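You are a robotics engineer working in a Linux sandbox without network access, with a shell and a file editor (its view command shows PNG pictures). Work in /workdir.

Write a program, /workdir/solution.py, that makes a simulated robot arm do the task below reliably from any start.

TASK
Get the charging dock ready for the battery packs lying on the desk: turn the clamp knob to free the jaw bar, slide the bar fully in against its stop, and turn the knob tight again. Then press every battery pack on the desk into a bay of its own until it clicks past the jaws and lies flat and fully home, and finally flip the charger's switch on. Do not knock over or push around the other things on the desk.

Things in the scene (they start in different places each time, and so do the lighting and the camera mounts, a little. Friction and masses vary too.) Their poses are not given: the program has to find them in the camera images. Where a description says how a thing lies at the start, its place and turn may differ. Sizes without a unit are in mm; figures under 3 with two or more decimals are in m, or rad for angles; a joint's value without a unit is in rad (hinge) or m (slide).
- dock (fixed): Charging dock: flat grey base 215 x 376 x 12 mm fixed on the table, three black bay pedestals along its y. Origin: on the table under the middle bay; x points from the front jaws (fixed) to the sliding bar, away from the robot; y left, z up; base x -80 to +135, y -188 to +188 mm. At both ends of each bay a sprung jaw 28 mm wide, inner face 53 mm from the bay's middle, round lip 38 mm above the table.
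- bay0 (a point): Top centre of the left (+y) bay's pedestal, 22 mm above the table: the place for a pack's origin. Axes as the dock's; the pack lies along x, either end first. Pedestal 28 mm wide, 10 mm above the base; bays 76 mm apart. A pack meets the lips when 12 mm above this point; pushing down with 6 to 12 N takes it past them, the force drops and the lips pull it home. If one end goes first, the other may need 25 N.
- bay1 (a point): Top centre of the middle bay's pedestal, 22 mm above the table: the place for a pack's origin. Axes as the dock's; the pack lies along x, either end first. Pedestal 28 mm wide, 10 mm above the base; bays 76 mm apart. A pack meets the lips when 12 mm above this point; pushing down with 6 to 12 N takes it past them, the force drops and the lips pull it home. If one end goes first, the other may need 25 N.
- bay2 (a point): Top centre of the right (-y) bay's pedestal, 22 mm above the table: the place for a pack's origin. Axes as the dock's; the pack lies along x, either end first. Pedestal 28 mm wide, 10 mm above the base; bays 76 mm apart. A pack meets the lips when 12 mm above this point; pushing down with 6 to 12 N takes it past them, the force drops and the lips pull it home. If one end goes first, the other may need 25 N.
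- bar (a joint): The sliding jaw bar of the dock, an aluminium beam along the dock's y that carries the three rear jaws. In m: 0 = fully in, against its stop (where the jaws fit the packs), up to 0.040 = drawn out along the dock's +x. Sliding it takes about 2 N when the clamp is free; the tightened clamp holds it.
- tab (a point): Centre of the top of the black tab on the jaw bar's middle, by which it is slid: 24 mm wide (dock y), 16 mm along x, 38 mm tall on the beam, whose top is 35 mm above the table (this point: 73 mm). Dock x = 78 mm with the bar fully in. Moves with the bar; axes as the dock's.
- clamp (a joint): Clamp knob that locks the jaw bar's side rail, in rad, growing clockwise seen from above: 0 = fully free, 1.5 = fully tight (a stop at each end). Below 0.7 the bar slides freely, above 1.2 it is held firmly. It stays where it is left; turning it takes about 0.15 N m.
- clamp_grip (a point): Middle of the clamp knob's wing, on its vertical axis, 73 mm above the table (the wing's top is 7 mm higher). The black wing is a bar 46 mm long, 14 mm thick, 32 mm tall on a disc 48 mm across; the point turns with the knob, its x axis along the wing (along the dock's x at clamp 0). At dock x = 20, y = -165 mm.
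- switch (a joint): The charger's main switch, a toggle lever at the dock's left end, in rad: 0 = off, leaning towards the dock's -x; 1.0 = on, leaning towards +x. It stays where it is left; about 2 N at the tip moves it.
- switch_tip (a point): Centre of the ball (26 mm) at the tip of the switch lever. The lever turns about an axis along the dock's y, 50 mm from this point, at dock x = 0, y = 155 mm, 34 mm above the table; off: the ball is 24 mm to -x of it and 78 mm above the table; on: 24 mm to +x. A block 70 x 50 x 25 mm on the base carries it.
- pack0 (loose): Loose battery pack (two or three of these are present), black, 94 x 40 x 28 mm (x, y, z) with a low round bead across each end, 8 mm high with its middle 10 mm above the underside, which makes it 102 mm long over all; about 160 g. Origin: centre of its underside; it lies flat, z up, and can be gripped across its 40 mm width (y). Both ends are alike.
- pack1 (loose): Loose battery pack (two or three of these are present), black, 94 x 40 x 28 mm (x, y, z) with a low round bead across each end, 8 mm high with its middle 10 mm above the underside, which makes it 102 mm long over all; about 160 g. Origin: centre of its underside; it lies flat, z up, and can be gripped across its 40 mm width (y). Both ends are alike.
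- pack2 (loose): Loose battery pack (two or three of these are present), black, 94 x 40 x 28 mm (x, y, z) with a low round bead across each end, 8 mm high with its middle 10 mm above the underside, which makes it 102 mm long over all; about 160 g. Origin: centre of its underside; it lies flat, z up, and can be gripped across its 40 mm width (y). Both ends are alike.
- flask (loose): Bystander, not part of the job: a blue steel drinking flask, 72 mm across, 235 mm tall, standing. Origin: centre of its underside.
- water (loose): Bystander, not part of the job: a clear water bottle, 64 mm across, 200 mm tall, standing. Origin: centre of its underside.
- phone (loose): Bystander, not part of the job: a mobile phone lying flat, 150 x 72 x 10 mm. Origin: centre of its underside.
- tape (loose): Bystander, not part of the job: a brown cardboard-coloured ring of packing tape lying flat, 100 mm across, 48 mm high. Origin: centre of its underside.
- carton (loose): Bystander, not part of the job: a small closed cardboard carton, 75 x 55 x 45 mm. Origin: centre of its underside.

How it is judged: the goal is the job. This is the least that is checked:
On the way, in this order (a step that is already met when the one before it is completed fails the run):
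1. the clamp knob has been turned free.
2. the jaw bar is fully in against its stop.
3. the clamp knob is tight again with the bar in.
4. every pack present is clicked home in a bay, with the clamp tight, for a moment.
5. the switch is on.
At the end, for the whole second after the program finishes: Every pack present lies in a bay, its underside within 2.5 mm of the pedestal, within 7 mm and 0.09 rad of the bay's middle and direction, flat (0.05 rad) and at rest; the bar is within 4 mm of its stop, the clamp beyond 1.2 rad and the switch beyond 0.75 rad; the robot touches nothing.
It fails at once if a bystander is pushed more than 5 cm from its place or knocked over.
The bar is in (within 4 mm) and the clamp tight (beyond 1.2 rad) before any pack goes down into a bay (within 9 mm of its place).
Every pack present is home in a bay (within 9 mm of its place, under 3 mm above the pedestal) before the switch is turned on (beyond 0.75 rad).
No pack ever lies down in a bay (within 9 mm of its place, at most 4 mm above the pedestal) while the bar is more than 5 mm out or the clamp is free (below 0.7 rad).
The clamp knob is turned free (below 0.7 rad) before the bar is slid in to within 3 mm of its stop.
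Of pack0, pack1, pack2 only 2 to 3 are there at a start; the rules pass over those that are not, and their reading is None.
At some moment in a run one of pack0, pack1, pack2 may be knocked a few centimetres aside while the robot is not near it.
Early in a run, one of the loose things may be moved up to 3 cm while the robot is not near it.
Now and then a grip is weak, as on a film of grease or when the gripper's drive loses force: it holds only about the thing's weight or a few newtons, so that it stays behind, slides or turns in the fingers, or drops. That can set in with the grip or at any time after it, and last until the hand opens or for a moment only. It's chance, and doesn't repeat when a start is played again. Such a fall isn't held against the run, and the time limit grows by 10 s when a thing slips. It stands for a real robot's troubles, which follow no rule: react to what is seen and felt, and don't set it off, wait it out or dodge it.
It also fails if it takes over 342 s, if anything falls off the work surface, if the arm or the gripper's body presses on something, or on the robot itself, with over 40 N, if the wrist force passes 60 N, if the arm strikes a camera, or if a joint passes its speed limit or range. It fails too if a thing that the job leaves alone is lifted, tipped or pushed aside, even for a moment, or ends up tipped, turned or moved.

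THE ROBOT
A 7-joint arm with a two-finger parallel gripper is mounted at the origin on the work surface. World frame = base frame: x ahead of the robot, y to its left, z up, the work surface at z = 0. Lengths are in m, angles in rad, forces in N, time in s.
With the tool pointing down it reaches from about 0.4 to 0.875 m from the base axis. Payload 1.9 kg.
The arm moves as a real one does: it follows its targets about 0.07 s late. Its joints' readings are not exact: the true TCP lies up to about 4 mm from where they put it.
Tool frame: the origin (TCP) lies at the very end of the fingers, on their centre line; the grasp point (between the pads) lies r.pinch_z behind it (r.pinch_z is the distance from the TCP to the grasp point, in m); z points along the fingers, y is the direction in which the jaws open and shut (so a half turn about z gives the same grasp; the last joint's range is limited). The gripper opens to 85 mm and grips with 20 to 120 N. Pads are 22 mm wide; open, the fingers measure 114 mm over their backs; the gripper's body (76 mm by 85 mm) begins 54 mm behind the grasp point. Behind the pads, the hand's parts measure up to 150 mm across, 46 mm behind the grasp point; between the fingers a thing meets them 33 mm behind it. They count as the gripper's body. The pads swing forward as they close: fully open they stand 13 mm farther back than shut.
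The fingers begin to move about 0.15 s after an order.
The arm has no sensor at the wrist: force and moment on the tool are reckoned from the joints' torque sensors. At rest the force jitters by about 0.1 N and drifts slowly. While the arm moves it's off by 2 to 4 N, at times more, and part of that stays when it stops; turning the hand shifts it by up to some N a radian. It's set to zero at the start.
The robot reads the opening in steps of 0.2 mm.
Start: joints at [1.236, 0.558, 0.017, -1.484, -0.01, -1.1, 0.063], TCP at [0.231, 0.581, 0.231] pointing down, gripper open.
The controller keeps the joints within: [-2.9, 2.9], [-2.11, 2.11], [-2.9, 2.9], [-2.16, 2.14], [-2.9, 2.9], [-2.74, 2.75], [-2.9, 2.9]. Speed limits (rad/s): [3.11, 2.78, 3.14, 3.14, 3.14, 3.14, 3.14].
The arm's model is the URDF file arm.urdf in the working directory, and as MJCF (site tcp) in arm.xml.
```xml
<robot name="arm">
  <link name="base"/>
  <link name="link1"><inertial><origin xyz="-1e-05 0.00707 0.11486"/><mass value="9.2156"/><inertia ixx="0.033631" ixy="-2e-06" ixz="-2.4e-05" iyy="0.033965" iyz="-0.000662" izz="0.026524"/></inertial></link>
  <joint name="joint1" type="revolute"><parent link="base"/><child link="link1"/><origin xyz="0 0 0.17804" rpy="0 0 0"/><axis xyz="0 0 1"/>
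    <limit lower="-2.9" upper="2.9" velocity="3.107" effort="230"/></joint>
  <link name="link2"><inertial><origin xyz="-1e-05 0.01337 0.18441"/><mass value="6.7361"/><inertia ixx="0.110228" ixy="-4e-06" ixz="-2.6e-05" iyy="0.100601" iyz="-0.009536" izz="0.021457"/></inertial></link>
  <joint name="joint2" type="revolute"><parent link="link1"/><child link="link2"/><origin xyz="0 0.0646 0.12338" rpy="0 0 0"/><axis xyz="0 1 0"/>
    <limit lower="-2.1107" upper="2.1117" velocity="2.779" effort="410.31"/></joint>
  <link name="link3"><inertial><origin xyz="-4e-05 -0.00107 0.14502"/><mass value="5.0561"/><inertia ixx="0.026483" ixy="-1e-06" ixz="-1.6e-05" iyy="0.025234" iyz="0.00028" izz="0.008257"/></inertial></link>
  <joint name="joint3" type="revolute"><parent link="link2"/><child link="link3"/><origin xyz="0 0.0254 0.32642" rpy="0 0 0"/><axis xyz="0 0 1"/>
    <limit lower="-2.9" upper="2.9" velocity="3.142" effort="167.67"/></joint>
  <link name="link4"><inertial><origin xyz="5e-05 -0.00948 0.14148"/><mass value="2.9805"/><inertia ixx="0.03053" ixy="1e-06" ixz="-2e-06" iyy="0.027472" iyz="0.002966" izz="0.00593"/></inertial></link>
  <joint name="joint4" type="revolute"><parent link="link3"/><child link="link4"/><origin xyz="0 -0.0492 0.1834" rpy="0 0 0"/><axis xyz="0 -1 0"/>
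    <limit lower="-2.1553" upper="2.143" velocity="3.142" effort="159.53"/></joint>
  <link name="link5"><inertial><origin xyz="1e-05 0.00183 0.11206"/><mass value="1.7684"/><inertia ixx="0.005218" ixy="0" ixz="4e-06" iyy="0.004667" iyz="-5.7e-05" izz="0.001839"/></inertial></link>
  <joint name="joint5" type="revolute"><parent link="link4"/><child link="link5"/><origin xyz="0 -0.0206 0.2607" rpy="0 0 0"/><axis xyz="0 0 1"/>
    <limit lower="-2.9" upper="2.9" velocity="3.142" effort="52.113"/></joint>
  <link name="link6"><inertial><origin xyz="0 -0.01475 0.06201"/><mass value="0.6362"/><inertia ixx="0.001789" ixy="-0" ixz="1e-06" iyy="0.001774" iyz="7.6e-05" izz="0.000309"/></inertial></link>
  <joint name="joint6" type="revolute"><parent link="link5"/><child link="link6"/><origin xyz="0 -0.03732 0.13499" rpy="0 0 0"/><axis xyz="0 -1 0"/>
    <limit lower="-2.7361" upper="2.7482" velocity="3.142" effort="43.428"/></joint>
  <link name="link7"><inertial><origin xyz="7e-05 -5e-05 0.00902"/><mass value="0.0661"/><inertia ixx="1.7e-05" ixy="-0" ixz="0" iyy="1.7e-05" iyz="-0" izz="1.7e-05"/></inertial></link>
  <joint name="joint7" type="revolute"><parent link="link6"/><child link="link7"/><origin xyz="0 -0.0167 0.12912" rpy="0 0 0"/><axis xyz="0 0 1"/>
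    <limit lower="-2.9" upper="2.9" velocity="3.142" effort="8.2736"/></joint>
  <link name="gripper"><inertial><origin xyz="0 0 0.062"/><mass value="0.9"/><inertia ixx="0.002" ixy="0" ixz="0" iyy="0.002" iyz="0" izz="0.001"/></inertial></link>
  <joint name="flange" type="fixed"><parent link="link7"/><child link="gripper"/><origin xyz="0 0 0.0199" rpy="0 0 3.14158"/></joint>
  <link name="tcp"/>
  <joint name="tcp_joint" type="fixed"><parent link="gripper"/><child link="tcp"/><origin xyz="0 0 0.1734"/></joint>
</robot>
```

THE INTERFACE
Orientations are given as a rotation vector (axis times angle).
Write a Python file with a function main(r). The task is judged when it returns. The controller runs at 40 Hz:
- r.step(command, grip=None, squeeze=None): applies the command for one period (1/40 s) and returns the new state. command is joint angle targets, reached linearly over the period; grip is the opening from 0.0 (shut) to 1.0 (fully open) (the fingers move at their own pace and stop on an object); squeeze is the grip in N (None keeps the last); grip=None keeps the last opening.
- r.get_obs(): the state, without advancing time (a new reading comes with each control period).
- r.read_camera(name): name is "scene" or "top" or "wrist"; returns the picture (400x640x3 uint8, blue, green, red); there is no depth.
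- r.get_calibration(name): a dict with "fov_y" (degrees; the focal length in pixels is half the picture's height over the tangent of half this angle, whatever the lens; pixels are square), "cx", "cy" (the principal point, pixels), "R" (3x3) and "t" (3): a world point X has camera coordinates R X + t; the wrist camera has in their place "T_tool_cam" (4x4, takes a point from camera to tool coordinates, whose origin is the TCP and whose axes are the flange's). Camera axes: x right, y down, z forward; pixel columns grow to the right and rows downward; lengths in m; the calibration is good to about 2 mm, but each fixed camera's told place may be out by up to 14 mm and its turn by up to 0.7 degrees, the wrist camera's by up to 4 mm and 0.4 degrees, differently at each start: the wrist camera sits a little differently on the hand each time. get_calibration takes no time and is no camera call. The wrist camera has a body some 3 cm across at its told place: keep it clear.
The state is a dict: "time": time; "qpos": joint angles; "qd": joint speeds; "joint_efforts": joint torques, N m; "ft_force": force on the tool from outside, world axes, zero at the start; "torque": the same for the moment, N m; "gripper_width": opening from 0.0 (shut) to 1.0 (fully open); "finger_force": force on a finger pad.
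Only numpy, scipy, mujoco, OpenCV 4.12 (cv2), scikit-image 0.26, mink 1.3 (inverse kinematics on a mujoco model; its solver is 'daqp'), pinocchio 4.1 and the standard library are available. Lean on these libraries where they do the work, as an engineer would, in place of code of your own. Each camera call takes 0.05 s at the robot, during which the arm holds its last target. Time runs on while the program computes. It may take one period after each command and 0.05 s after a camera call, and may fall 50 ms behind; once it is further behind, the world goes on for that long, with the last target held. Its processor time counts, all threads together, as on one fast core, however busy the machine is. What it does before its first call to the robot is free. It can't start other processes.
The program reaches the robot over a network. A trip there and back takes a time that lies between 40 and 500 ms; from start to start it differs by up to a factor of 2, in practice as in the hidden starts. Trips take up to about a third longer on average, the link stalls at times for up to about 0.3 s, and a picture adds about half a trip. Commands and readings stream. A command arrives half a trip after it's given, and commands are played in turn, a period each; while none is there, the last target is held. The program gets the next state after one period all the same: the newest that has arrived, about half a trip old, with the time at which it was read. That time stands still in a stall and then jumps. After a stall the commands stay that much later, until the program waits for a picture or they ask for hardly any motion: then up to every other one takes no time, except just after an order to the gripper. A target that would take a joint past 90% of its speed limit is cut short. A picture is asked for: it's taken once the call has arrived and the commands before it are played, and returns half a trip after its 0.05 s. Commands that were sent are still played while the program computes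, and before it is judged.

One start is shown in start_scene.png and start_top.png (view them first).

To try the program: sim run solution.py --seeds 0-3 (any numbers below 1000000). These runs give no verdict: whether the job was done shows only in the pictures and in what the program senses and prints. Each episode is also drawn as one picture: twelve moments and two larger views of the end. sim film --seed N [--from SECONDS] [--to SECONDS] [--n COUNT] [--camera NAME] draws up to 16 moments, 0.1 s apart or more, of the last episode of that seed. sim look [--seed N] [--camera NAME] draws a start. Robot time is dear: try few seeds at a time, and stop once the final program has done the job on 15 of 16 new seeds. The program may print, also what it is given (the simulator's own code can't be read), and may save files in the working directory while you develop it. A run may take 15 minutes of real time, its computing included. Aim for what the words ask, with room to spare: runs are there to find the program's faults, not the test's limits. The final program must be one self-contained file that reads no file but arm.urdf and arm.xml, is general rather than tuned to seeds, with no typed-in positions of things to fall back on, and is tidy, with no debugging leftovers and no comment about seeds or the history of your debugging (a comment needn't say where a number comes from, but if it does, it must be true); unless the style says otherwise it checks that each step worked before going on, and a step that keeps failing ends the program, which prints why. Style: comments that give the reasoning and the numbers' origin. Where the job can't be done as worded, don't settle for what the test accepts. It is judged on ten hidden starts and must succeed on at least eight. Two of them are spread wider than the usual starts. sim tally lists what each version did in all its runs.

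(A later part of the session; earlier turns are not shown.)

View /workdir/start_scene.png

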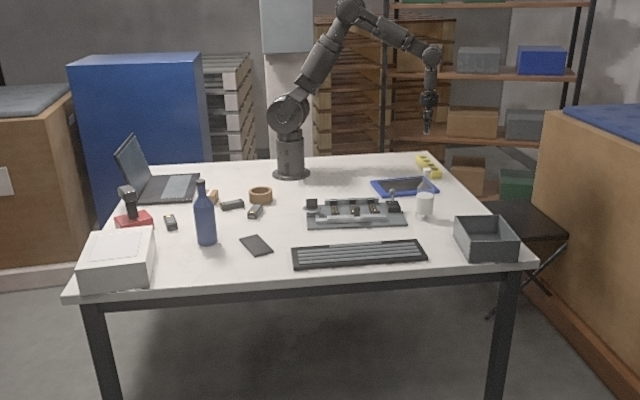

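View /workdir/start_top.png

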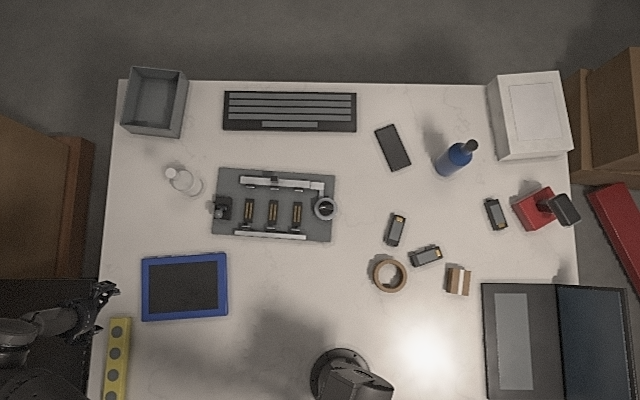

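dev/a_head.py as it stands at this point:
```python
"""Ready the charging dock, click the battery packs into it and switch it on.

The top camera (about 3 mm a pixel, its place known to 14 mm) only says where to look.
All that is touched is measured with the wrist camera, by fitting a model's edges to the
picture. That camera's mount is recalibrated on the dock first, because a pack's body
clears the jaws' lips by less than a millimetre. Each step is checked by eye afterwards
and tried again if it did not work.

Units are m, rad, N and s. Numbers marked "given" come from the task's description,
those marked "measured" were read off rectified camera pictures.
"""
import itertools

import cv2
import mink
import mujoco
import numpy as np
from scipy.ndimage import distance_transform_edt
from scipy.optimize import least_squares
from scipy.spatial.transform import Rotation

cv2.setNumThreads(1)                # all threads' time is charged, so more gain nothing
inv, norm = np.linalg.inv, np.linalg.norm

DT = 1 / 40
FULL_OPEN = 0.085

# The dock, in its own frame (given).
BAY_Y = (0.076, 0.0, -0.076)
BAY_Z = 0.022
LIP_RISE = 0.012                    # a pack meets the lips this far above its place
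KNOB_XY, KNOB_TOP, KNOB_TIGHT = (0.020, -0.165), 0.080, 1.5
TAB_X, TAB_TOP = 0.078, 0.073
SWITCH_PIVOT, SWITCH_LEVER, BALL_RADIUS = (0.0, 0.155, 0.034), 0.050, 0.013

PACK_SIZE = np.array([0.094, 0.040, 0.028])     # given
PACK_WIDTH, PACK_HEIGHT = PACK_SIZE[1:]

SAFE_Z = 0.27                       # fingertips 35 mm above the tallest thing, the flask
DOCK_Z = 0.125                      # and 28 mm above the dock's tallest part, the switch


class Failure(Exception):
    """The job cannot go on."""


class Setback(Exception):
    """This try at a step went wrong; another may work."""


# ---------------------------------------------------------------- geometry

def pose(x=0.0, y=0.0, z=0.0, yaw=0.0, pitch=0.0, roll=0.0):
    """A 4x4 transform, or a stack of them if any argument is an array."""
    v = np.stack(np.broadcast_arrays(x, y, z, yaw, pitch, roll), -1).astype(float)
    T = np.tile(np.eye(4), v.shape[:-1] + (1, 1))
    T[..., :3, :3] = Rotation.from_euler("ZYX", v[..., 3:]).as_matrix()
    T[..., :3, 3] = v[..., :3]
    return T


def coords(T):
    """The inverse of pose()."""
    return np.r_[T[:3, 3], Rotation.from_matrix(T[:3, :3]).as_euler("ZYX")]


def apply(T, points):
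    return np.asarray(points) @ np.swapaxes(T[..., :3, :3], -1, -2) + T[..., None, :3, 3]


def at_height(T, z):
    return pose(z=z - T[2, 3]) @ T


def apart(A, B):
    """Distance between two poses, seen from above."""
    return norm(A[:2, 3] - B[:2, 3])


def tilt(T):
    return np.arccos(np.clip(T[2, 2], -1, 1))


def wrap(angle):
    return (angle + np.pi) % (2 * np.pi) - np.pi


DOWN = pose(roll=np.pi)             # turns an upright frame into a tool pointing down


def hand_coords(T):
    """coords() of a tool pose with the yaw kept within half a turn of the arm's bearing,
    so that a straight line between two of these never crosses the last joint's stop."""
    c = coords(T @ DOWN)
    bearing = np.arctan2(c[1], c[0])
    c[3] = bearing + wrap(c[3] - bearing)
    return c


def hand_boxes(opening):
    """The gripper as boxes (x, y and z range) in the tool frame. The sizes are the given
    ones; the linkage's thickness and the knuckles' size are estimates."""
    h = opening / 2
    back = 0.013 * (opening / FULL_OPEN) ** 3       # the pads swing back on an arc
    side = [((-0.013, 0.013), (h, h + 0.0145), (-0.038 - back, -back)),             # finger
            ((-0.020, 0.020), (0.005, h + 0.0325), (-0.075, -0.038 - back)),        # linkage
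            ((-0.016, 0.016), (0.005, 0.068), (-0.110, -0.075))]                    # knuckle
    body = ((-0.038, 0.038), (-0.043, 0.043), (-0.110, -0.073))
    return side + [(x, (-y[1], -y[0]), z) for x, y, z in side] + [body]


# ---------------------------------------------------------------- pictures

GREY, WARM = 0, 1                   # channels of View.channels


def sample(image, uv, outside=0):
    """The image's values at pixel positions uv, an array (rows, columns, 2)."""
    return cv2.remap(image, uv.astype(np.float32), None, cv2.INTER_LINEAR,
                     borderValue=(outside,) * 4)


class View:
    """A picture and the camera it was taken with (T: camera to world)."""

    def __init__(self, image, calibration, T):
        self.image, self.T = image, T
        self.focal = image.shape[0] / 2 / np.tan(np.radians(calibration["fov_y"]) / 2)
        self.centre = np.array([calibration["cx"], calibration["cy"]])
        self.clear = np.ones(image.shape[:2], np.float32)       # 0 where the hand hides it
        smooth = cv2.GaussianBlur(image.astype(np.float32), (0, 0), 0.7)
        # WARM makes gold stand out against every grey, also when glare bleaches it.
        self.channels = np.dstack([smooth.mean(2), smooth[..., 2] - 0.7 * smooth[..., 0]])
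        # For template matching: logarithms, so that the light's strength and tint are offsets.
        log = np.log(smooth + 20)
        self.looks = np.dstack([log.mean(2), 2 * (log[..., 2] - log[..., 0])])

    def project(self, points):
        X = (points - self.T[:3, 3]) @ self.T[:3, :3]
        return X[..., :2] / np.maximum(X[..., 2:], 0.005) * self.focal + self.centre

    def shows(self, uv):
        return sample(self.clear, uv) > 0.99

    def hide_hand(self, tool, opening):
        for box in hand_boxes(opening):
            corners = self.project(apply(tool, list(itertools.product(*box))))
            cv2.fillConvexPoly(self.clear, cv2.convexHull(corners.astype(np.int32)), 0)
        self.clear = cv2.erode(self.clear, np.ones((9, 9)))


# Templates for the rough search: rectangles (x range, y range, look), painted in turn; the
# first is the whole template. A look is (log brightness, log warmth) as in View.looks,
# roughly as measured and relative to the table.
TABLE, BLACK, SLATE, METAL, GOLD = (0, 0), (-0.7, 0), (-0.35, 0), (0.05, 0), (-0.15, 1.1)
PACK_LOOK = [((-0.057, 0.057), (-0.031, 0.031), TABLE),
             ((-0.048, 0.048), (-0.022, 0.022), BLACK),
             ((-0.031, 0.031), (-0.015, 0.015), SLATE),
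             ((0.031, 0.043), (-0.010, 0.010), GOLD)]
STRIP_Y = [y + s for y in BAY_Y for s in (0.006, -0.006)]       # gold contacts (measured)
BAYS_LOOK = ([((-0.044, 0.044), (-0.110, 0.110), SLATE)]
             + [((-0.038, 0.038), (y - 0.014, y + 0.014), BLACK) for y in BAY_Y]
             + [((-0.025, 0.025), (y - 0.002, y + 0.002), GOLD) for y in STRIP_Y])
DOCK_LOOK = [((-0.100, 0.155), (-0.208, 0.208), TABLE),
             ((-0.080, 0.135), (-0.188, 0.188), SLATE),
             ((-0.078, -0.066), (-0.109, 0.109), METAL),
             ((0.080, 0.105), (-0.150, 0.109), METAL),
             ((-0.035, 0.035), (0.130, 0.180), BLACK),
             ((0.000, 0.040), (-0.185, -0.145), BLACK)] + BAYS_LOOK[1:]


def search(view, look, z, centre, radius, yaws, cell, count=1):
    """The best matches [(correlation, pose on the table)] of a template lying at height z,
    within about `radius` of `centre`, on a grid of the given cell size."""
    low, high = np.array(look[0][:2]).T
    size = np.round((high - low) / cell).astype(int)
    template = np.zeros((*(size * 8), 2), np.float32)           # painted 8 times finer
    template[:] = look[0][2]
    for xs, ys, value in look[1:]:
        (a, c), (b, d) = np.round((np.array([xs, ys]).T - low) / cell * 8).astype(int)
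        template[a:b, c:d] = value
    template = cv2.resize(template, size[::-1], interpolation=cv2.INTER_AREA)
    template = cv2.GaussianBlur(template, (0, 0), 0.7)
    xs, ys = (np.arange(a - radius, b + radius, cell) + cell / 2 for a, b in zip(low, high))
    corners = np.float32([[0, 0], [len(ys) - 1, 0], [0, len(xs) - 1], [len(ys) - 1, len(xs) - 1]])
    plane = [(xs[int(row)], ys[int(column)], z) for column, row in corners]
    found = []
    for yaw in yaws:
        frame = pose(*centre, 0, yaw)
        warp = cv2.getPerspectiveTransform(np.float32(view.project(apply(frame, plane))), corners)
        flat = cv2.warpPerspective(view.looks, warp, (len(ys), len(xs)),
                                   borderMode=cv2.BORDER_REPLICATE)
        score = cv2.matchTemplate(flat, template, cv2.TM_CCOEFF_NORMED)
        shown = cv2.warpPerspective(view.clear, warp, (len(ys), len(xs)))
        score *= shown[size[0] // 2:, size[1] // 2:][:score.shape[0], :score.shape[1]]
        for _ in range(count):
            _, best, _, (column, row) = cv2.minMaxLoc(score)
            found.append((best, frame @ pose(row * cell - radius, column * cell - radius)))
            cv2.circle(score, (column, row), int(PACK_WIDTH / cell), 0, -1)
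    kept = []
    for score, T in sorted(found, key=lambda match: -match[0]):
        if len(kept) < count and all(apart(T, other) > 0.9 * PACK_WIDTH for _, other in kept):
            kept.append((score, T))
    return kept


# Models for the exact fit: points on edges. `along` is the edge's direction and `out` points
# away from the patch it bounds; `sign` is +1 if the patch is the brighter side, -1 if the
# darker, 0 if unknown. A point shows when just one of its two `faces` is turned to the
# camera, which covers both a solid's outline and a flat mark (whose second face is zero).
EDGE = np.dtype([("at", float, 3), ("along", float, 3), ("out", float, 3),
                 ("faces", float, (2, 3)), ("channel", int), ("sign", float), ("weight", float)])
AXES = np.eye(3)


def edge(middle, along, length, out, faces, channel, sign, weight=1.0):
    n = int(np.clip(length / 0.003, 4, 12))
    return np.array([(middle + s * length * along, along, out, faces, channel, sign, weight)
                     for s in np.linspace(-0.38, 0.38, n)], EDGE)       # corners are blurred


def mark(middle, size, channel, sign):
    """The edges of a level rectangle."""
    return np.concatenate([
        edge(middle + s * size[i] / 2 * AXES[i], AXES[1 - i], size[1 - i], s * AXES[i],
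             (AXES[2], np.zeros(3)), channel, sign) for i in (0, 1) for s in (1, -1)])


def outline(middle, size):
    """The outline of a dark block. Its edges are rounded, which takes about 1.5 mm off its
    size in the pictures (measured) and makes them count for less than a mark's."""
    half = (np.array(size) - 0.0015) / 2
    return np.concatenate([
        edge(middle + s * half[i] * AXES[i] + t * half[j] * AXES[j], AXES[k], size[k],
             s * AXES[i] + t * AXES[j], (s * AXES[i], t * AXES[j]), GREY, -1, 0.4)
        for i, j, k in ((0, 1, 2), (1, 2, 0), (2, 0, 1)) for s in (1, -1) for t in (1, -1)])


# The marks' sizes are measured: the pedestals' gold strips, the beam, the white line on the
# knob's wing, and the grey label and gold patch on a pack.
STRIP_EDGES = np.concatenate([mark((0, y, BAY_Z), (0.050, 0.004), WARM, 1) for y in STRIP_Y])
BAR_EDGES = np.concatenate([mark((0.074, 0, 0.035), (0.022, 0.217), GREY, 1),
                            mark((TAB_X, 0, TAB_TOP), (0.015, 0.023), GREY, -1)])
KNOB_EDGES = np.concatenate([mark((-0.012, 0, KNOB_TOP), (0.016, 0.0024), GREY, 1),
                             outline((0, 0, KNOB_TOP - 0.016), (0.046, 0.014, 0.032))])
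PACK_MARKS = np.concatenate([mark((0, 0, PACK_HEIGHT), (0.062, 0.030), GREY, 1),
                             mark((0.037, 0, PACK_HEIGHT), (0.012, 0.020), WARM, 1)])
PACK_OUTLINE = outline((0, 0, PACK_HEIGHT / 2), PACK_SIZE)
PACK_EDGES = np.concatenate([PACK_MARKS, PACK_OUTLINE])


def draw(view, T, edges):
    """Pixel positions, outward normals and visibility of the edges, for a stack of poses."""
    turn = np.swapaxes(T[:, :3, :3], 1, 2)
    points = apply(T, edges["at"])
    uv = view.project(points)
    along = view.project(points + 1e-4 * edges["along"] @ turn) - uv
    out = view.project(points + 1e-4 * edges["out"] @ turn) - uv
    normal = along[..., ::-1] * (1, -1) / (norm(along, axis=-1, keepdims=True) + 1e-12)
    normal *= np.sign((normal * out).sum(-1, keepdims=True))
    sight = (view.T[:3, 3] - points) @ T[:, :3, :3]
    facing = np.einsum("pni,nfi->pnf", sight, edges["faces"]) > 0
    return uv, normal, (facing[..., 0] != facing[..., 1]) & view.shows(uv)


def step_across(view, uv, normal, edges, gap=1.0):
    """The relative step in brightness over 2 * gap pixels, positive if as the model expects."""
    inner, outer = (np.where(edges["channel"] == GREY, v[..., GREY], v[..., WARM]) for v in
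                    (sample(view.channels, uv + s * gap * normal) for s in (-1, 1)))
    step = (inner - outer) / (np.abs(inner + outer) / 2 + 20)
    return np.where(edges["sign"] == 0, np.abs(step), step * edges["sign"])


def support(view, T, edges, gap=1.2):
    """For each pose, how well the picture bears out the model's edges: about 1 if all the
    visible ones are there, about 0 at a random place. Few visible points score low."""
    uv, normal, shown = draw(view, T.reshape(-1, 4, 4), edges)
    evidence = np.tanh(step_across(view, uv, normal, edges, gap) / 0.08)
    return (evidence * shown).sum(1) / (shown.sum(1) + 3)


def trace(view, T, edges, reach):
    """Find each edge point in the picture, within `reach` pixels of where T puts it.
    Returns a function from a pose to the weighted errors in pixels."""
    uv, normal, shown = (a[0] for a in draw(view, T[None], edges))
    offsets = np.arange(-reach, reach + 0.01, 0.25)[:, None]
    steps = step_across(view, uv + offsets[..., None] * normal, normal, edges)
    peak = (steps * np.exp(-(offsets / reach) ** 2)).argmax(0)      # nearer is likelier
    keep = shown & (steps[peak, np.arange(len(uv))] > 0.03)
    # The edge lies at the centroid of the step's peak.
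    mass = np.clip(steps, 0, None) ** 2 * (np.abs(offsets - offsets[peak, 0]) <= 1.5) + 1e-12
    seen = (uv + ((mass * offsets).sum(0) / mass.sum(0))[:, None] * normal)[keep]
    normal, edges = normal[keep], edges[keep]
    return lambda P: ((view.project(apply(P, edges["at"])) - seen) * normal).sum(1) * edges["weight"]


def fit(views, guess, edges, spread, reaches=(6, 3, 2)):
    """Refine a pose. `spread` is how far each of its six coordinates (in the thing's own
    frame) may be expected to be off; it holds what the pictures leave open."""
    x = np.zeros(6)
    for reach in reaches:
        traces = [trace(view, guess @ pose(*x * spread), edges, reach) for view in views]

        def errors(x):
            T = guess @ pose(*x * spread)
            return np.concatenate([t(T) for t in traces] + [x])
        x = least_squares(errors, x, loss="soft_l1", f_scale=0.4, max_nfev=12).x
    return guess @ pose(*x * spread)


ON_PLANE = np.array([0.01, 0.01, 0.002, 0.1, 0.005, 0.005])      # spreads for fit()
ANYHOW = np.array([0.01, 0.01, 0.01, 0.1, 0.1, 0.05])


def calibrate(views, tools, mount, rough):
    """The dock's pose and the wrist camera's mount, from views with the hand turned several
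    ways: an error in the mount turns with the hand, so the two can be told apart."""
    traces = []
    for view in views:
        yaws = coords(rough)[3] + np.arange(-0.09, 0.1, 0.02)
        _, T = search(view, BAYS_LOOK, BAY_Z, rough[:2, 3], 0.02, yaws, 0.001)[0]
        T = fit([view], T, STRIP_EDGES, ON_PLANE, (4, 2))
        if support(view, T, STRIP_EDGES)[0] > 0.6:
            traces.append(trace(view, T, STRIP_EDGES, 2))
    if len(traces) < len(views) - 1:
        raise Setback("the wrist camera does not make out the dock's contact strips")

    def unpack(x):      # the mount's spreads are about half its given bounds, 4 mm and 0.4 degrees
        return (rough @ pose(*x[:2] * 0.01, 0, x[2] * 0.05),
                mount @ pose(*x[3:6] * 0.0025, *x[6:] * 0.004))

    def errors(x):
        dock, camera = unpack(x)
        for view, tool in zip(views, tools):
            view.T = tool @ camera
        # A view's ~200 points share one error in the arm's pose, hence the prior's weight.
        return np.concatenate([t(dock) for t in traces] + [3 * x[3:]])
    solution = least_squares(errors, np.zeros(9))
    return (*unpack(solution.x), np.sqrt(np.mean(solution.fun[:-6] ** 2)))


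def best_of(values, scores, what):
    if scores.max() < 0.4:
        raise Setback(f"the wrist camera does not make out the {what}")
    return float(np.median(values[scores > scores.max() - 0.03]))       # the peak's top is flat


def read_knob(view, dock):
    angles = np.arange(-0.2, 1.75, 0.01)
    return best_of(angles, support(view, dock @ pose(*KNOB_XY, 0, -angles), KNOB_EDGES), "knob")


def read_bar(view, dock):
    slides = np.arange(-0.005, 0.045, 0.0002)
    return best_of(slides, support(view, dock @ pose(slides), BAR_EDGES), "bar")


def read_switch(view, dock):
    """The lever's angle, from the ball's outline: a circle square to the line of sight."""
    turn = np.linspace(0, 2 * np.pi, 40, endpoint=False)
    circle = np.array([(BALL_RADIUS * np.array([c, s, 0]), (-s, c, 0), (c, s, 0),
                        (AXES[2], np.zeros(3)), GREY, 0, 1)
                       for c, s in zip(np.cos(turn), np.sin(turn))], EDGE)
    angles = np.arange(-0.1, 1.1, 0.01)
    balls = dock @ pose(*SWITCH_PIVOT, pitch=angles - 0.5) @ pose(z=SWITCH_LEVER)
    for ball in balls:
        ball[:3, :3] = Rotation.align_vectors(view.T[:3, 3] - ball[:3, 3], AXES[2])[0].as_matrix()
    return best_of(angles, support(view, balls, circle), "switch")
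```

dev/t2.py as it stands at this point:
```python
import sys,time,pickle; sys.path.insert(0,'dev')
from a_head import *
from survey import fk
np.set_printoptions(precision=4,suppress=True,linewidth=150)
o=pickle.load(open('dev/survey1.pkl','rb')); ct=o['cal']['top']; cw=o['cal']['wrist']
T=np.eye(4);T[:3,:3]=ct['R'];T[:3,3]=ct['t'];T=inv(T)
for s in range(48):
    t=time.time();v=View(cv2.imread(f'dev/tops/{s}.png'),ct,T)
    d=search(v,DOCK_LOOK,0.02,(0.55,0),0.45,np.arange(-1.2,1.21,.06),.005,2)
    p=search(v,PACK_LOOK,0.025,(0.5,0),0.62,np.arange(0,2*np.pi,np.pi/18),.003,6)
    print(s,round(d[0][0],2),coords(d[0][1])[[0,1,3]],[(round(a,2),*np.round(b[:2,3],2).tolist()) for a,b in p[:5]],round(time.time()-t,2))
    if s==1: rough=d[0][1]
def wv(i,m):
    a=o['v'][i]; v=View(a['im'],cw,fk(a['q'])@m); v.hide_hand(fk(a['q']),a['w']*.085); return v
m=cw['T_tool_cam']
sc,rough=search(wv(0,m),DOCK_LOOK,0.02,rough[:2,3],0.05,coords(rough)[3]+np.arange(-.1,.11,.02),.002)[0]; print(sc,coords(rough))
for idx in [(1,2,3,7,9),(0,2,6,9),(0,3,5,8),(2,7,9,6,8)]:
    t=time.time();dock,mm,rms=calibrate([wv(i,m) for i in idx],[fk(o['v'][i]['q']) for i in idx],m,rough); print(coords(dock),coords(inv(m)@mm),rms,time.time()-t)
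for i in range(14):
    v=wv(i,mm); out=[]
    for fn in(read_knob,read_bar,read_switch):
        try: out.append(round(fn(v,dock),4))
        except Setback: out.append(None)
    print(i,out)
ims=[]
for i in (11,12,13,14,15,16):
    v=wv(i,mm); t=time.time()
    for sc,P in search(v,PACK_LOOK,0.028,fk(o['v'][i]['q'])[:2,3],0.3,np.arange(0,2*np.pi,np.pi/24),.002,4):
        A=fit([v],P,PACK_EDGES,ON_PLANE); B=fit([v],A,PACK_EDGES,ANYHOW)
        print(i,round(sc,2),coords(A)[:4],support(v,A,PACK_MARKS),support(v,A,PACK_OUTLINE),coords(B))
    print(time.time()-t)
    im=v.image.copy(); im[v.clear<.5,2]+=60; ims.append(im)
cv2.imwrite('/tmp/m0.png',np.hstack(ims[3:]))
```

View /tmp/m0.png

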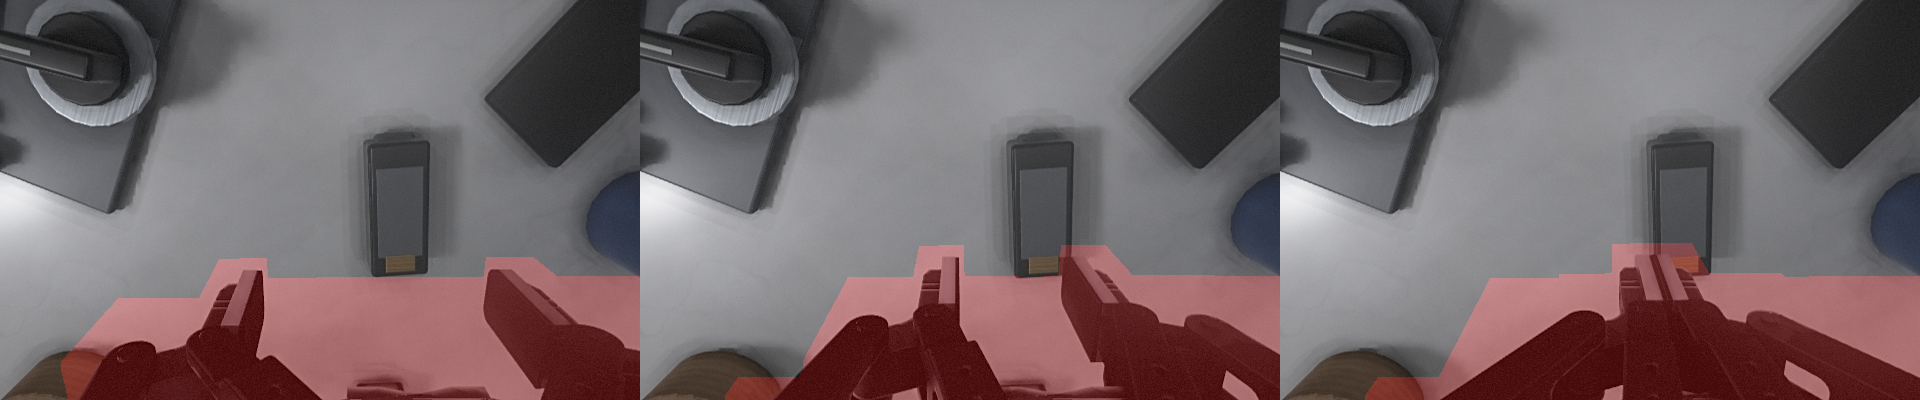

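```bash
cd /workdir; cat > dev/t3.py <<'E'
import sys,time,pickle; sys.path.insert(0,'dev')
from a_head import *
o=pickle.load(open('dev/survey1.pkl','rb')); ct=o['cal']['top']
T=np.eye(4);T[:3,:3]=ct['R'];T[:3,3]=ct['t'];T=inv(T)
ims=[]
for s,x,y in [(12,.47,-.31),(14,.44,-.35),(14,.64,-.21),(16,.39,-.49),(23,.62,-.2),(25,.66,-.22),(34,.57,-.23),(30,.47,-.22),(39,.54,-.25),(19,.4,-.33),(1,.6,-.22),(24,.42,-.34)]:
    v=View(cv2.imread(f'dev/tops/{s}.png'),ct,T); u=v.project(np.array([x,y,.028])).astype(int)
    ims.append(cv2.resize(v.image[u[1]-25:u[1]+25,u[0]-25:u[0]+25],None,fx=7,fy=7,interpolation=cv2.INTER_CUBIC))
cv2.imwrite('/tmp/m0.png',np.vstack([np.hstack(ims[i:i+4]) for i in (0,4,8)]))
E
python dev/t3.py
```

View /tmp/m0.png

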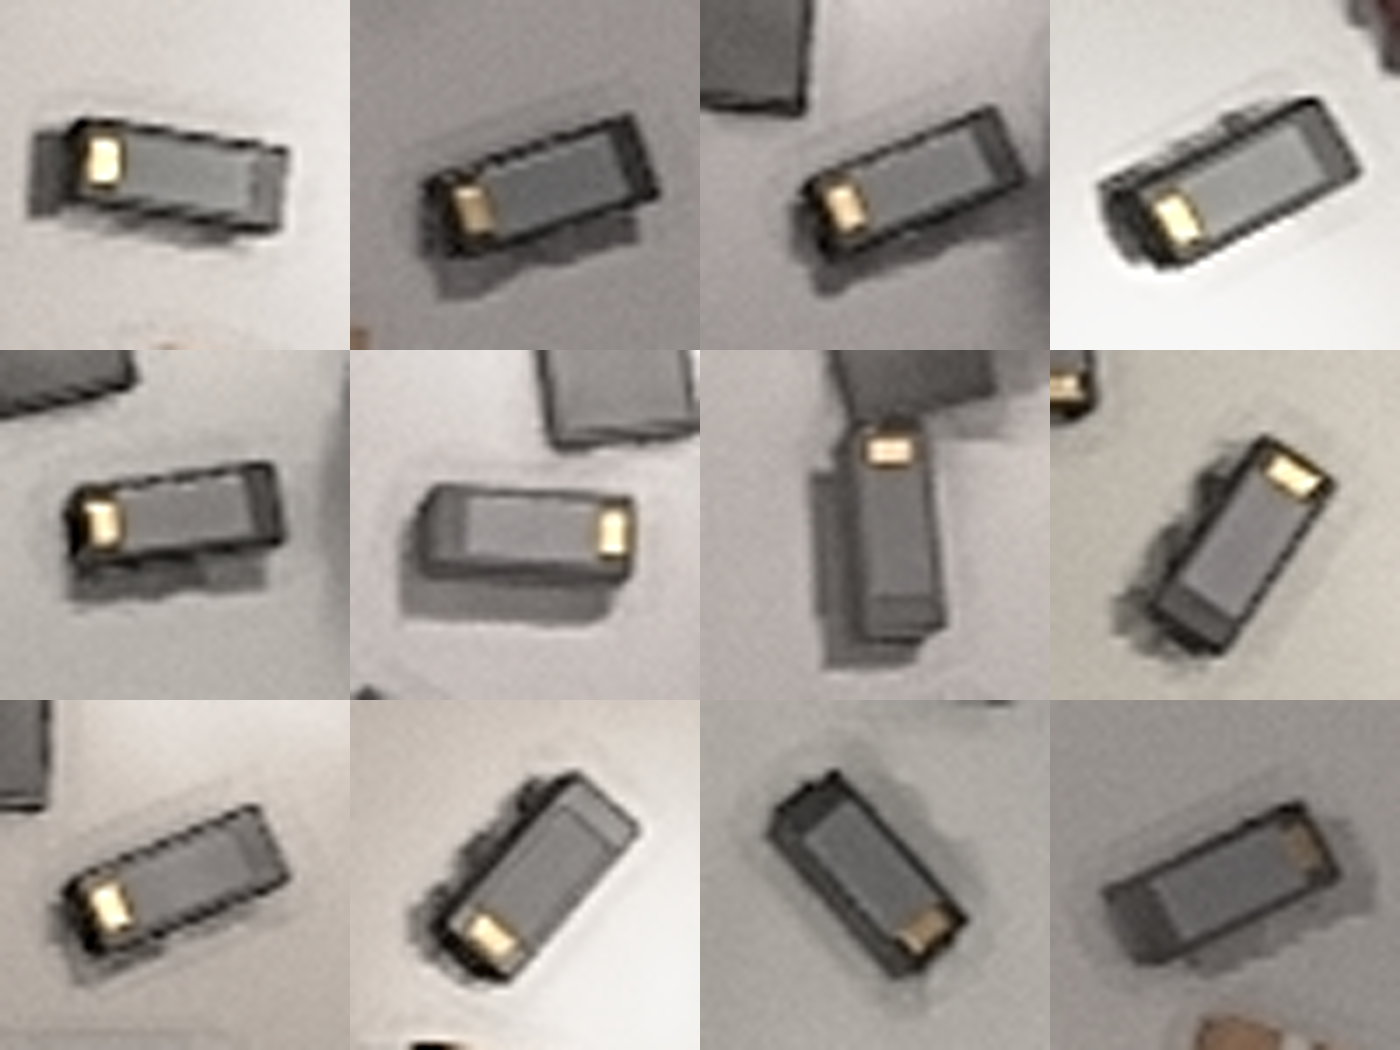

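```bash
cd /workdir; python - <<'E'
s=open('dev/a_head.py').read()
a=s.index('PACK_LOOK ='); b=s.index('STRIP_Y =')
s=s[:a]+s[b:]
s=s.replace('''yaws, cell, count=1):
    """The best matches [(correlation, pose on the table)] of a template lying at height z,
    within about `radius` of `centre`, on a grid of the given cell size."""''','''yaws, cell):
    """The pose on the table at which a template lying at height z matches best, within
    about `radius` of `centre`, on a grid of the given cell size."""''')
a=s.index('        for _ in range(count):'); b=s.index('# Models for the exact fit')
s=s[:a]+'''        _, best, _, (column, row) = cv2.minMaxLoc(score)
        found.append((best, frame @ pose(row * cell - radius, column * cell - radius)))
    return max(found, key=lambda match: match[0])[1]


'''+s[b:]
s=s.replace("_, T = search(view, BAYS_LOOK, BAY_Z, rough[:2, 3], 0.02, yaws, 0.001)[0]","T = search(view, BAYS_LOOK, BAY_Z, rough[:2, 3], 0.02, yaws, 0.001)")
s=s.replace("(0.005, h + 0.0325)","(0.6 * h, h + 0.0325)").replace("(0.005, 0.068)","(0.020, 0.068)")
s=s.replace('''        for box in hand_boxes(opening):
''','''        self.clear[-25:] = 0        # all that shows of the gripper's rounded body (measured)
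        for box in hand_boxes(opening)[:-1]:
''')
s=s.replace('''    def shows(self''','''    def on_level(self, uv, z):
        """Where the rays through these pixels meet the level z."""
        rays = np.c_[(uv - self.centre) / self.focal, np.ones(len(uv))] @ self.T[:3, :3].T
        return self.T[:3, 3] + rays * (z - self.T[2, 3]) / rays[:, 2:]

    def shows(self''')
s=s.replace("import Rotation\n","import Rotation\nfrom skimage.feature import peak_local_max\n")
s=s.replace('''PACK_MARKS = np.concatenate([mark((0, 0, PACK_HEIGHT), (0.062, 0.030), GREY, 1),
                             mark((0.037, 0, PACK_HEIGHT), (0.012, 0.020), WARM, 1)])
''','''PATCH_AT = np.array([0.037, 0, PACK_HEIGHT])
PACK_PATCH = mark(PATCH_AT, (0.012, 0.020), WARM, 1)
PACK_LABEL = mark((0, 0, PACK_HEIGHT), (0.062, 0.030), GREY, 1)
''').replace("[PACK_MARKS, PACK_OUTLINE]","[PACK_PATCH, PACK_LABEL, PACK_OUTLINE]")
s+='''def pack_score(views, T):
    """How sure it is that a pack lies at T. Other things have a pack's gold, its grey or its
    outline, but not all three, hence the geometric mean."""
    parts = [np.mean([support(view, T, part)[0] for view in views])
             for part in (PACK_PATCH, PACK_LABEL, PACK_OUTLINE)]
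    return np.cbrt(np.prod(np.clip(parts, 0.01, 1)))


def find_packs(view, z=0.0):
    """[(score, pose)], best first, of what may be packs lying flat at height z. Glare can turn
    a pack as pale as the table, but its gold patch always stands out: take each warm spot
    for one and try the pack in every direction from it."""
    scale = view.focal / (view.T[2, 3] - z - PACK_HEIGHT)       # pixels per m
    warm = view.channels[..., WARM] - 0.2 * view.channels[..., GREY]
    spots = (cv2.GaussianBlur(warm, (0, 0), 0.004 * scale)
             - cv2.GaussianBlur(warm, (0, 0), 0.009 * scale)) * view.clear
    peaks = peak_local_max(spots, min_distance=int(0.012 * scale), threshold_abs=3)
    patches = view.on_level(peaks[:, ::-1], z + PACK_HEIGHT)
    yaws, rough = np.arange(0, 2 * np.pi, np.pi / 36), []
    for patch in [p for p in patches if 0.3 < norm(p[:2]) < 0.9][:60]:
        T = pose(*patch, yaws) @ pose(*-PATCH_AT)
        scores = support(view, T, PACK_EDGES[::2], max(1.2, 0.0025 * scale))
        rough.append((scores.max(), T[scores.argmax()]))
    found = []
    for score, T in sorted(rough, key=lambda match: -match[0])[:8]:
        if score > 0.35:
            T = fit([view], T, PACK_EDGES, ON_PLANE, (max(2, 0.004 * scale), 2))
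            if all(apart(T, other) > 0.025 for _, other in found):
                found.append((pack_score([view], T), T))
    return sorted(found, key=lambda match: -match[0])


'''
open('dev/a_head.py','w').write(s)
t=open('dev/t2.py').read()
t=t.replace(",.005,2)",",.005)").replace("p=search(v,PACK_LOOK,0.025,(0.5,0),0.62,np.arange(0,2*np.pi,np.pi/18),.003,6)","t=time.time();p=find_packs(v)").replace("round(d[0][0],2),coords(d[0][1])","coords(d)").replace("d[0][1]","d").replace("sc,rough=","rough=").replace(".002)[0]; print(sc,",".002); print(").replace("round(a,2)","round(float(a),2)")
t=t.replace("search(v,PACK_LOOK,0.028,fk(o['v'][i]['q'])[:2,3],0.3,np.arange(0,2*np.pi,np.pi/24),.002,4)","find_packs(v)").replace("PACK_MARKS","PACK_LABEL")
open('dev/t2.py','w').write(t)
E
OMP_NUM_THREADS=1 python dev/t2.py
```

View /tmp/m0.png

```text
0 [ 0.5755  0.1122 -0.18  ] [(0.8, 0.45, -0.47), (0.8, 0.61, -0.22), (0.71, 0.51, -0.34), (0.45, 0.32, -0.26), (0.42, 0.36, -0.15)] 0.35
1 [0.5348 0.1395 0.18  ] [(0.82, 0.46, -0.48), (0.81, 0.61, -0.22), (0.79, 0.44, -0.33), (0.46, 0.32, -0.12), (0.46, 0.32, -0.3)] 0.35
2 [ 0.4615  0.1838 -0.18  ] [(0.79, 0.62, -0.13), (0.79, 0.5, -0.15), (0.78, 0.38, -0.3), (0.49, 0.29, -0.21), (0.41, 0.34, -0.25)] 0.36
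3 [0.61 0.14 0.  ] [(0.83, 0.46, -0.08), (0.8, 0.46, -0.33), (0.49, 0.33, -0.18), (0.41, 0.48, -0.58), (0.38, 0.6, 0.25)] 0.37
4 [ 0.5424  0.1538 -0.18  ] [(0.79, 0.47, -0.32), (0.58, 0.51, -0.19), (0.43, 0.35, -0.15), (0.37, 0.35, -0.26), (0.37, 0.55, 0.26)] 0.35
5 [ 0.5384  0.2381 -0.12  ] [(0.81, 0.47, -0.33), (0.81, 0.51, -0.05), (0.79, 0.66, -0.14), (0.43, 0.51, 0.17), (0.4, 0.52, 0.25)] 0.38
6 [ 0.4415  0.1117 -0.06  ] [(0.81, 0.56, -0.35), (0.8, 0.51, -0.24), (0.78, 0.37, -0.19), (0.41, 0.34, -0.3), (0.41, 0.2, -0.21)] 0.37
7 [ 0.5701  0.0832 -0.12  ] [(0.78, 0.6, -0.36), (0.78, 0.44, -0.26), (0.77, 0.47, -0.38), (0.51, 0.3, -0.18), (0.45, 0.33, -0.33)] 0.28
8 [0.5516 0.1403 0.06  ] [(0.8, 0.45, -0.14), (0.78, 0.47, -0.22), (0.73, 0.43, -0.4), (0.53, 0.35, -0.09), (0.47, 0.31, -0.26)] 0.37
9 [0.435  0.0768 0.12  ] [(0.82, 0.62, -0.21), (0.79, 0.42, -0.32), (0.42, 0.32, -0.31), (0.4, 0.32, -0.18), (0.31, 0.25, 0.76)] 0.3
10 [ 0.538  0.241 -0.18 ] [(0.81, 0.64, -0.18), (0.8, 0.37, -0.28), (0.78, 0.51, -0.05), (0.4, 0.25, -0.31), (0.37, 0.52, -0.55)] 0.34
11 [ 0.4834  0.1087 -0.18  ] [(0.74, 0.49, -0.34), (0.58, 0.36, -0.19), (0.53, 0.23, -0.28), (0.52, 0.37, -0.29), (0.48, 0.23, -0.25)] 0.35
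12 [ 0.5216  0.2653 -0.12  ] [(0.72, 0.6, -0.19), (0.71, 0.47, -0.31), (0.51, 0.35, -0.17), (0.46, 0.35, -0.3)] 0.34
13 [ 0.5803  0.1676 -0.12  ] [(0.8, 0.53, -0.3), (0.76, 0.51, -0.11), (0.44, 0.32, -0.31), (0.34, 0.31, -0.14)] 0.31
14 [0.5504 0.1603 0.06  ] [(0.78, 0.64, -0.23), (0.76, 0.44, -0.36), (0.54, 0.35, -0.12), (0.47, 0.34, -0.23), (0.37, 0.48, -0.55)] 0.37
15 [ 0.538   0.2243 -0.24  ] [(0.73, 0.48, -0.31), (0.59, 0.53, -0.06), (0.47, 0.33, -0.17), (0.45, 0.3, -0.31), (0.35, 0.48, -0.57)] 0.23
16 [ 0.559   0.1497 -0.06  ] [(0.78, 0.39, -0.5), (0.74, 0.62, -0.23), (0.73, 0.43, -0.12), (0.55, 0.34, -0.2), (0.54, 0.48, -0.58)] 0.37
17 [ 0.5394  0.1624 -0.12  ] [(0.78, 0.52, -0.27), (0.78, 0.41, -0.4), (0.77, 0.37, -0.22), (0.45, 0.3, -0.12), (0.41, 0.3, -0.33)] 0.41
18 [ 0.5453  0.2122 -0.24  ] [(0.81, 0.61, -0.19), (0.81, 0.47, -0.19), (0.8, 0.59, -0.34), (0.47, 0.35, -0.3), (0.36, 0.33, -0.17)] 0.4
19 [ 0.5455  0.0872 -0.18  ] [(0.75, 0.59, -0.21), (0.73, 0.55, -0.34), (0.49, 0.47, -0.54), (0.47, 0.3, -0.16), (0.34, 0.57, 0.19)] 0.22
20 [0.57  0.075 0.   ] [(0.68, 0.56, -0.19), (0.6, 0.36, -0.3), (0.47, 0.36, -0.13), (0.47, 0.29, -0.24), (0.37, 0.37, -0.1)] 0.23
21 [ 0.4794  0.2263 -0.18  ] [(0.81, 0.52, -0.17), (0.77, 0.63, -0.17), (0.66, 0.51, -0.28), (0.49, 0.63, 0.26), (0.39, 0.36, -0.29)] 0.22
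22 [0.505  0.0824 0.06  ] [(0.77, 0.52, -0.2), (0.73, 0.48, -0.37), (0.72, 0.64, -0.22), (0.49, 0.35, -0.34), (0.32, 0.47, 0.2)] 0.38
23 [ 0.516   0.1485 -0.18  ] [(0.77, 0.45, -0.35), (0.72, 0.63, -0.2), (0.56, 0.37, -0.13), (0.43, 0.48, -0.55), (0.39, 0.33, -0.29)] 0.37
24 [ 0.4749  0.0847 -0.06  ] [(0.86, 0.58, -0.16), (0.85, 0.42, -0.34), (0.78, 0.57, -0.35), (0.44, 0.3, -0.14), (0.37, 0.31, -0.35)] 0.28
25 [ 0.5307  0.0963 -0.06  ] [(0.77, 0.52, -0.4), (0.75, 0.66, -0.22), (0.69, 0.55, -0.17), (0.5, 0.38, -0.17), (0.48, 0.36, -0.27)] 0.22
26 [0.4788 0.1009 0.06  ] [(0.78, 0.42, -0.37), (0.76, 0.5, -0.27), (0.49, 0.33, -0.13), (0.45, 0.32, -0.3), (0.34, 0.46, 0.11)] 0.32
27 [ 0.5733  0.1936 -0.12  ] [(0.82, 0.43, -0.36), (0.8, 0.54, -0.28), (0.8, 0.51, -0.07), (0.49, 0.35, -0.11), (0.45, 0.32, -0.27)] 0.24
28 [ 0.5397  0.1261 -0.24  ] [(0.77, 0.4, -0.23), (0.77, 0.61, -0.33), (0.5, 0.3, -0.24), (0.38, 0.49, 0.11), (0.32, 0.49, 0.2)] 0.21
29 [ 0.5158  0.0972 -0.06  ] [(0.85, 0.44, -0.22), (0.85, 0.64, -0.18), (0.76, 0.47, -0.49), (0.42, 0.21, 0.75), (0.42, 0.52, 0.07)] 0.21
30 [0.5105 0.1579 0.06  ] [(0.75, 0.47, -0.22), (0.74, 0.57, -0.14), (0.5, 0.3, -0.12), (0.47, 0.32, -0.24), (0.39, 0.29, -0.18)] 0.34
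31 [ 0.4882  0.139  -0.06  ] [(0.79, 0.56, -0.26), (0.72, 0.46, -0.38), (0.54, 0.53, -0.14), (0.53, 0.35, -0.13), (0.44, 0.31, -0.25)] 0.37
32 [ 0.4705  0.0949 -0.06  ] [(0.88, 0.62, -0.27), (0.84, 0.46, -0.32), (0.52, 0.35, -0.24), (0.4, 0.23, -0.26), (0.37, 0.51, -0.56)] 0.35
33 [ 0.5495  0.2468 -0.12  ] [(0.8, 0.53, -0.29), (0.8, 0.49, -0.48), (0.5, 0.32, -0.29), (0.47, 0.31, -0.22), (0.27, 0.33, -0.13)] 0.33
34 [0.46 0.15 0.  ] [(0.64, 0.44, -0.25), (0.43, 0.31, -0.21), (0.42, 0.28, -0.26), (0.41, 0.57, -0.24), (0.4, 0.3, -0.13)] 0.3
35 [0.5357 0.2464 0.18  ] [(0.79, 0.65, -0.16), (0.77, 0.53, -0.32), (0.47, 0.33, -0.33), (0.43, 0.3, -0.14), (0.43, 0.33, -0.14)] 0.35
36 [ 0.5463  0.1054 -0.06  ] [(0.75, 0.58, -0.18), (0.72, 0.5, -0.3), (0.71, 0.39, -0.46), (0.53, 0.34, -0.11), (0.46, 0.36, -0.26)] 0.36
37 [0.5642 0.1812 0.06  ] [(0.84, 0.6, -0.09), (0.83, 0.42, -0.5), (0.83, 0.57, -0.25), (0.43, 0.34, -0.34), (0.38, 0.57, 0.3)] 0.38
38 [0.595 0.135 0.   ] [(0.61, 0.43, -0.49), (0.55, 0.31, -0.18), (0.49, 0.42, -0.1), (0.46, 0.32, -0.2), (0.44, 0.34, -0.33)] 0.36
39 [ 0.5481  0.1354 -0.06  ] [(0.73, 0.44, -0.22), (0.72, 0.54, -0.25), (0.65, 0.42, -0.43), (0.54, 0.29, -0.29), (0.52, 0.34, -0.15)] 0.34
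40 [ 0.5268  0.2634 -0.18  ] [(0.79, 0.57, -0.35), (0.79, 0.37, -0.26), (0.76, 0.57, -0.22), (0.41, 0.51, 0.27), (0.4, 0.52, 0.35)] 0.33
41 [0.5652 0.2083 0.12  ] [(0.79, 0.44, -0.2), (0.7, 0.56, -0.25), (0.44, 0.48, 0.33), (0.42, 0.32, -0.27), (0.34, 0.56, 0.32)] 0.3
42 [0.5732 0.1967 0.06  ] [(0.72, 0.54, -0.25), (0.59, 0.47, -0.39), (0.57, 0.57, -0.13), (0.5, 0.3, -0.14), (0.5, 0.32, -0.15)] 0.36
43 [0.5866 0.1555 0.12  ] [(0.84, 0.68, -0.11), (0.82, 0.53, -0.38), (0.78, 0.57, -0.2), (0.47, 0.34, -0.12), (0.45, 0.35, -0.27)] 0.33
44 [0.5122 0.1966 0.24  ] [(0.89, 0.47, -0.41), (0.87, 0.58, -0.31), (0.47, 0.34, -0.32), (0.32, 0.0, 0.65), (0.31, 0.44, 0.27)] 0.36
45 [0.5862 0.2008 0.12  ] [(0.81, 0.48, -0.33), (0.77, 0.49, -0.09), (0.47, 0.16, 0.67), (0.44, 0.48, -0.58), (0.43, 0.56, 0.24)] 0.36
46 [0.5181 0.1133 0.06  ] [(0.8, 0.57, -0.32), (0.79, 0.48, -0.15), (0.43, 0.18, 0.67), (0.34, 0.36, 0.56)] 0.31
47 [ 0.5717  0.1384 -0.12  ] [(0.83, 0.46, -0.24), (0.81, 0.49, -0.35), (0.81, 0.57, -0.21), (0.55, 0.31, -0.3), (0.41, 0.57, 0.25)] 0.2
[0.5373 0.1237 0.     0.16   0.     0.    ]
[0.5433 0.1208 0.     0.1783 0.     0.    ] [ 0.0027 -0.0027  0.0015  0.0006  0.0004  0.0034] 0.35260719046999034 0.4296743869781494
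[0.543  0.1214 0.     0.1694 0.     0.    ] [ 0.0025 -0.0031  0.0017  0.0078 -0.0007  0.0007] 0.4284492321018568 0.45308446884155273
[0.5433 0.1206 0.     0.1778 0.     0.    ] [ 0.0025 -0.003   0.0016  0.0013  0.0015  0.0013] 0.3479365493184221 0.4042325019836426
[0.5431 0.121  0.     0.1736 0.     0.    ] [ 0.0027 -0.0037  0.0021  0.0048 -0.     -0.001 ] 0.5982611327108218 0.6057083606719971
0 [1.5, 0.0145, 0.005]
1 [1.45, 0.014, -0.02]
2 [1.475, 0.0145, -0.005]
3 [1.41, 0.015, None]
4 [None, 0.0143, -0.0]
5 [None, 0.0134, 0.425]
6 [1.36, 0.0144, None]
7 [None, 0.0139, None]
8 [None, 0.0142, -0.005]
9 [None, 0.0144, 0.005]
10 [None, None, 0.005]
11 [None, 0.0143, -0.0]
12 [0.295, None, None]
13 [None, 0.0145, None]
11 0.8 [ 0.6163 -0.2418 -0.0039 -2.4779] [0.7133] [0.8235] [ 0.6168 -0.2416 -0.0034 -2.4691  0.0199  0.0171]
11 0.77 [ 0.4448 -0.3556 -0.      0.6504] [0.6911] [0.7564] [ 0.4462 -0.3531  0.0027  0.6601 -0.0203 -0.0086]
11 0.34 [ 0.3456 -0.1126  0.0005  2.4602] [0.2421] [0.39] [ 0.3493 -0.1098  0.0097  2.463  -0.0075  0.0057]
11 0.33 [ 0.3298 -0.1302 -0.0002 -0.7302] [0.2909] [0.3772] [ 0.3296 -0.1305 -0.001  -0.6629 -0.0453 -0.0051]
11 0.3 [ 0.5677  0.0939 -0.0175  1.8387] [0.3708] [0.4628] [ 0.5687  0.0937 -0.0213  1.8349  0.0429 -0.0267]
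11 0.27 [ 0.3199 -0.33    0.0002 -0.4948] [0.069] [0.4559] [ 0.3202 -0.3298  0.0001 -0.4906 -0.0111  0.0059]
11 0.17 [ 0.2541 -0.1795  0.0002  0.991 ] [0.1193] [0.0842] [ 0.2578 -0.176   0.0012  0.9832 -0.0777 -0.0074]
11 0.12 [ 0.3445 -0.2766 -0.0001 -1.5045] [-0.0894] [0.3933] [ 0.347  -0.2767 -0.0007 -1.5124 -0.1151  0.0096]
0.6801033020019531
12 0.81 [ 0.4678 -0.5064 -0.0007  0.5385] [0.6867] [0.8911] [ 0.4695 -0.5034  0.0038  0.5504 -0.0409  0.0055]
12 0.79 [ 0.6162 -0.2397 -0.0028 -2.4814] [0.6066] [0.9411] [ 0.6144 -0.2412  0.0003 -2.4817 -0.0817  0.002 ]
12 0.79 [ 0.4449 -0.3558 -0.0017  0.6434] [0.6137] [0.9166] [ 0.4475 -0.3543  0.0032  0.6433 -0.0554 -0.0067]
12 0.31 [ 0.2765 -0.2641  0.0007 -1.2317] [0.2727] [0.2602] [ 0.3753 -0.2562  0.1342 -1.4475 -0.0017  0.0001]
12 0.31 [ 0.3296 -0.3226  0.0044 -2.7727] [0.2004] [0.3005] [ 0.3275 -0.3234  0.005  -2.7707 -0.0938 -0.0104]
0.4124946594238281
13 0.85 [ 0.4677 -0.506   0.0001  0.5371] [0.8168] [0.8539] [ 0.4698 -0.5027  0.004   0.5443 -0.0232  0.0104]
13 0.81 [ 0.4453 -0.3554  0.0001  0.6441] [0.6812] [0.9024] [ 0.4474 -0.354   0.0032  0.6443 -0.0239 -0.0038]
13 0.77 [ 0.6154 -0.2403 -0.0042 -2.4813] [0.6154] [0.8631] [ 0.6184 -0.2384  0.0032 -2.4798  0.0839  0.0182]
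13 0.3 [ 0.3276 -0.3167 -0.0018 -2.5218] [0.2894] [0.3306] [ 0.3283 -0.3166 -0.0028 -2.5265  0.0797  0.0205]
13 0.26 [ 0.5059 -0.5107  0.0001 -0.8941] [0.192] [0.304] [ 0.5075 -0.5097  0.0025 -0.8767 -0.0636  0.0107]
13 0.08 [ 0.2547 -0.3089  0.      0.1468] [0.] [0.2457] [ 0.2539 -0.3087 -0.0009  0.1697 -0.0033 -0.0287]
0.5448250770568848
14 0.76 [ 0.6163 -0.2384 -0.0007 -2.4714] [0.6575] [0.7595] [ 0.617  -0.2379  0.0005 -2.4641  0.0429  0.0112]
14 0.11 [ 0.3691 -0.1349 -0.0002  1.3022] [0.] [0.4242] [ 0.3716 -0.1379 -0.0045  1.1063  0.0173 -0.0015]
0.19028472900390625
15 0.76 [ 0.6166 -0.2393 -0.0002 -2.4707] [0.6588] [0.7785] [ 0.6173 -0.2383  0.0016 -2.4645  0.0477 -0.0012]
15 0.11 [ 0.3692 -0.135  -0.0006  1.3178] [-0.0241] [0.4034] [ 0.3631 -0.1357 -0.0057  1.3632  0.0967 -0.0034]
0.18674898147583008
16 0.18 [ 0.3679 -0.134  -0.0004  1.3476] [0.055] [0.4249] [ 0.364  -0.1331 -0.0037  1.3273 -0.0026  0.0034]
0.11274361610412598
```

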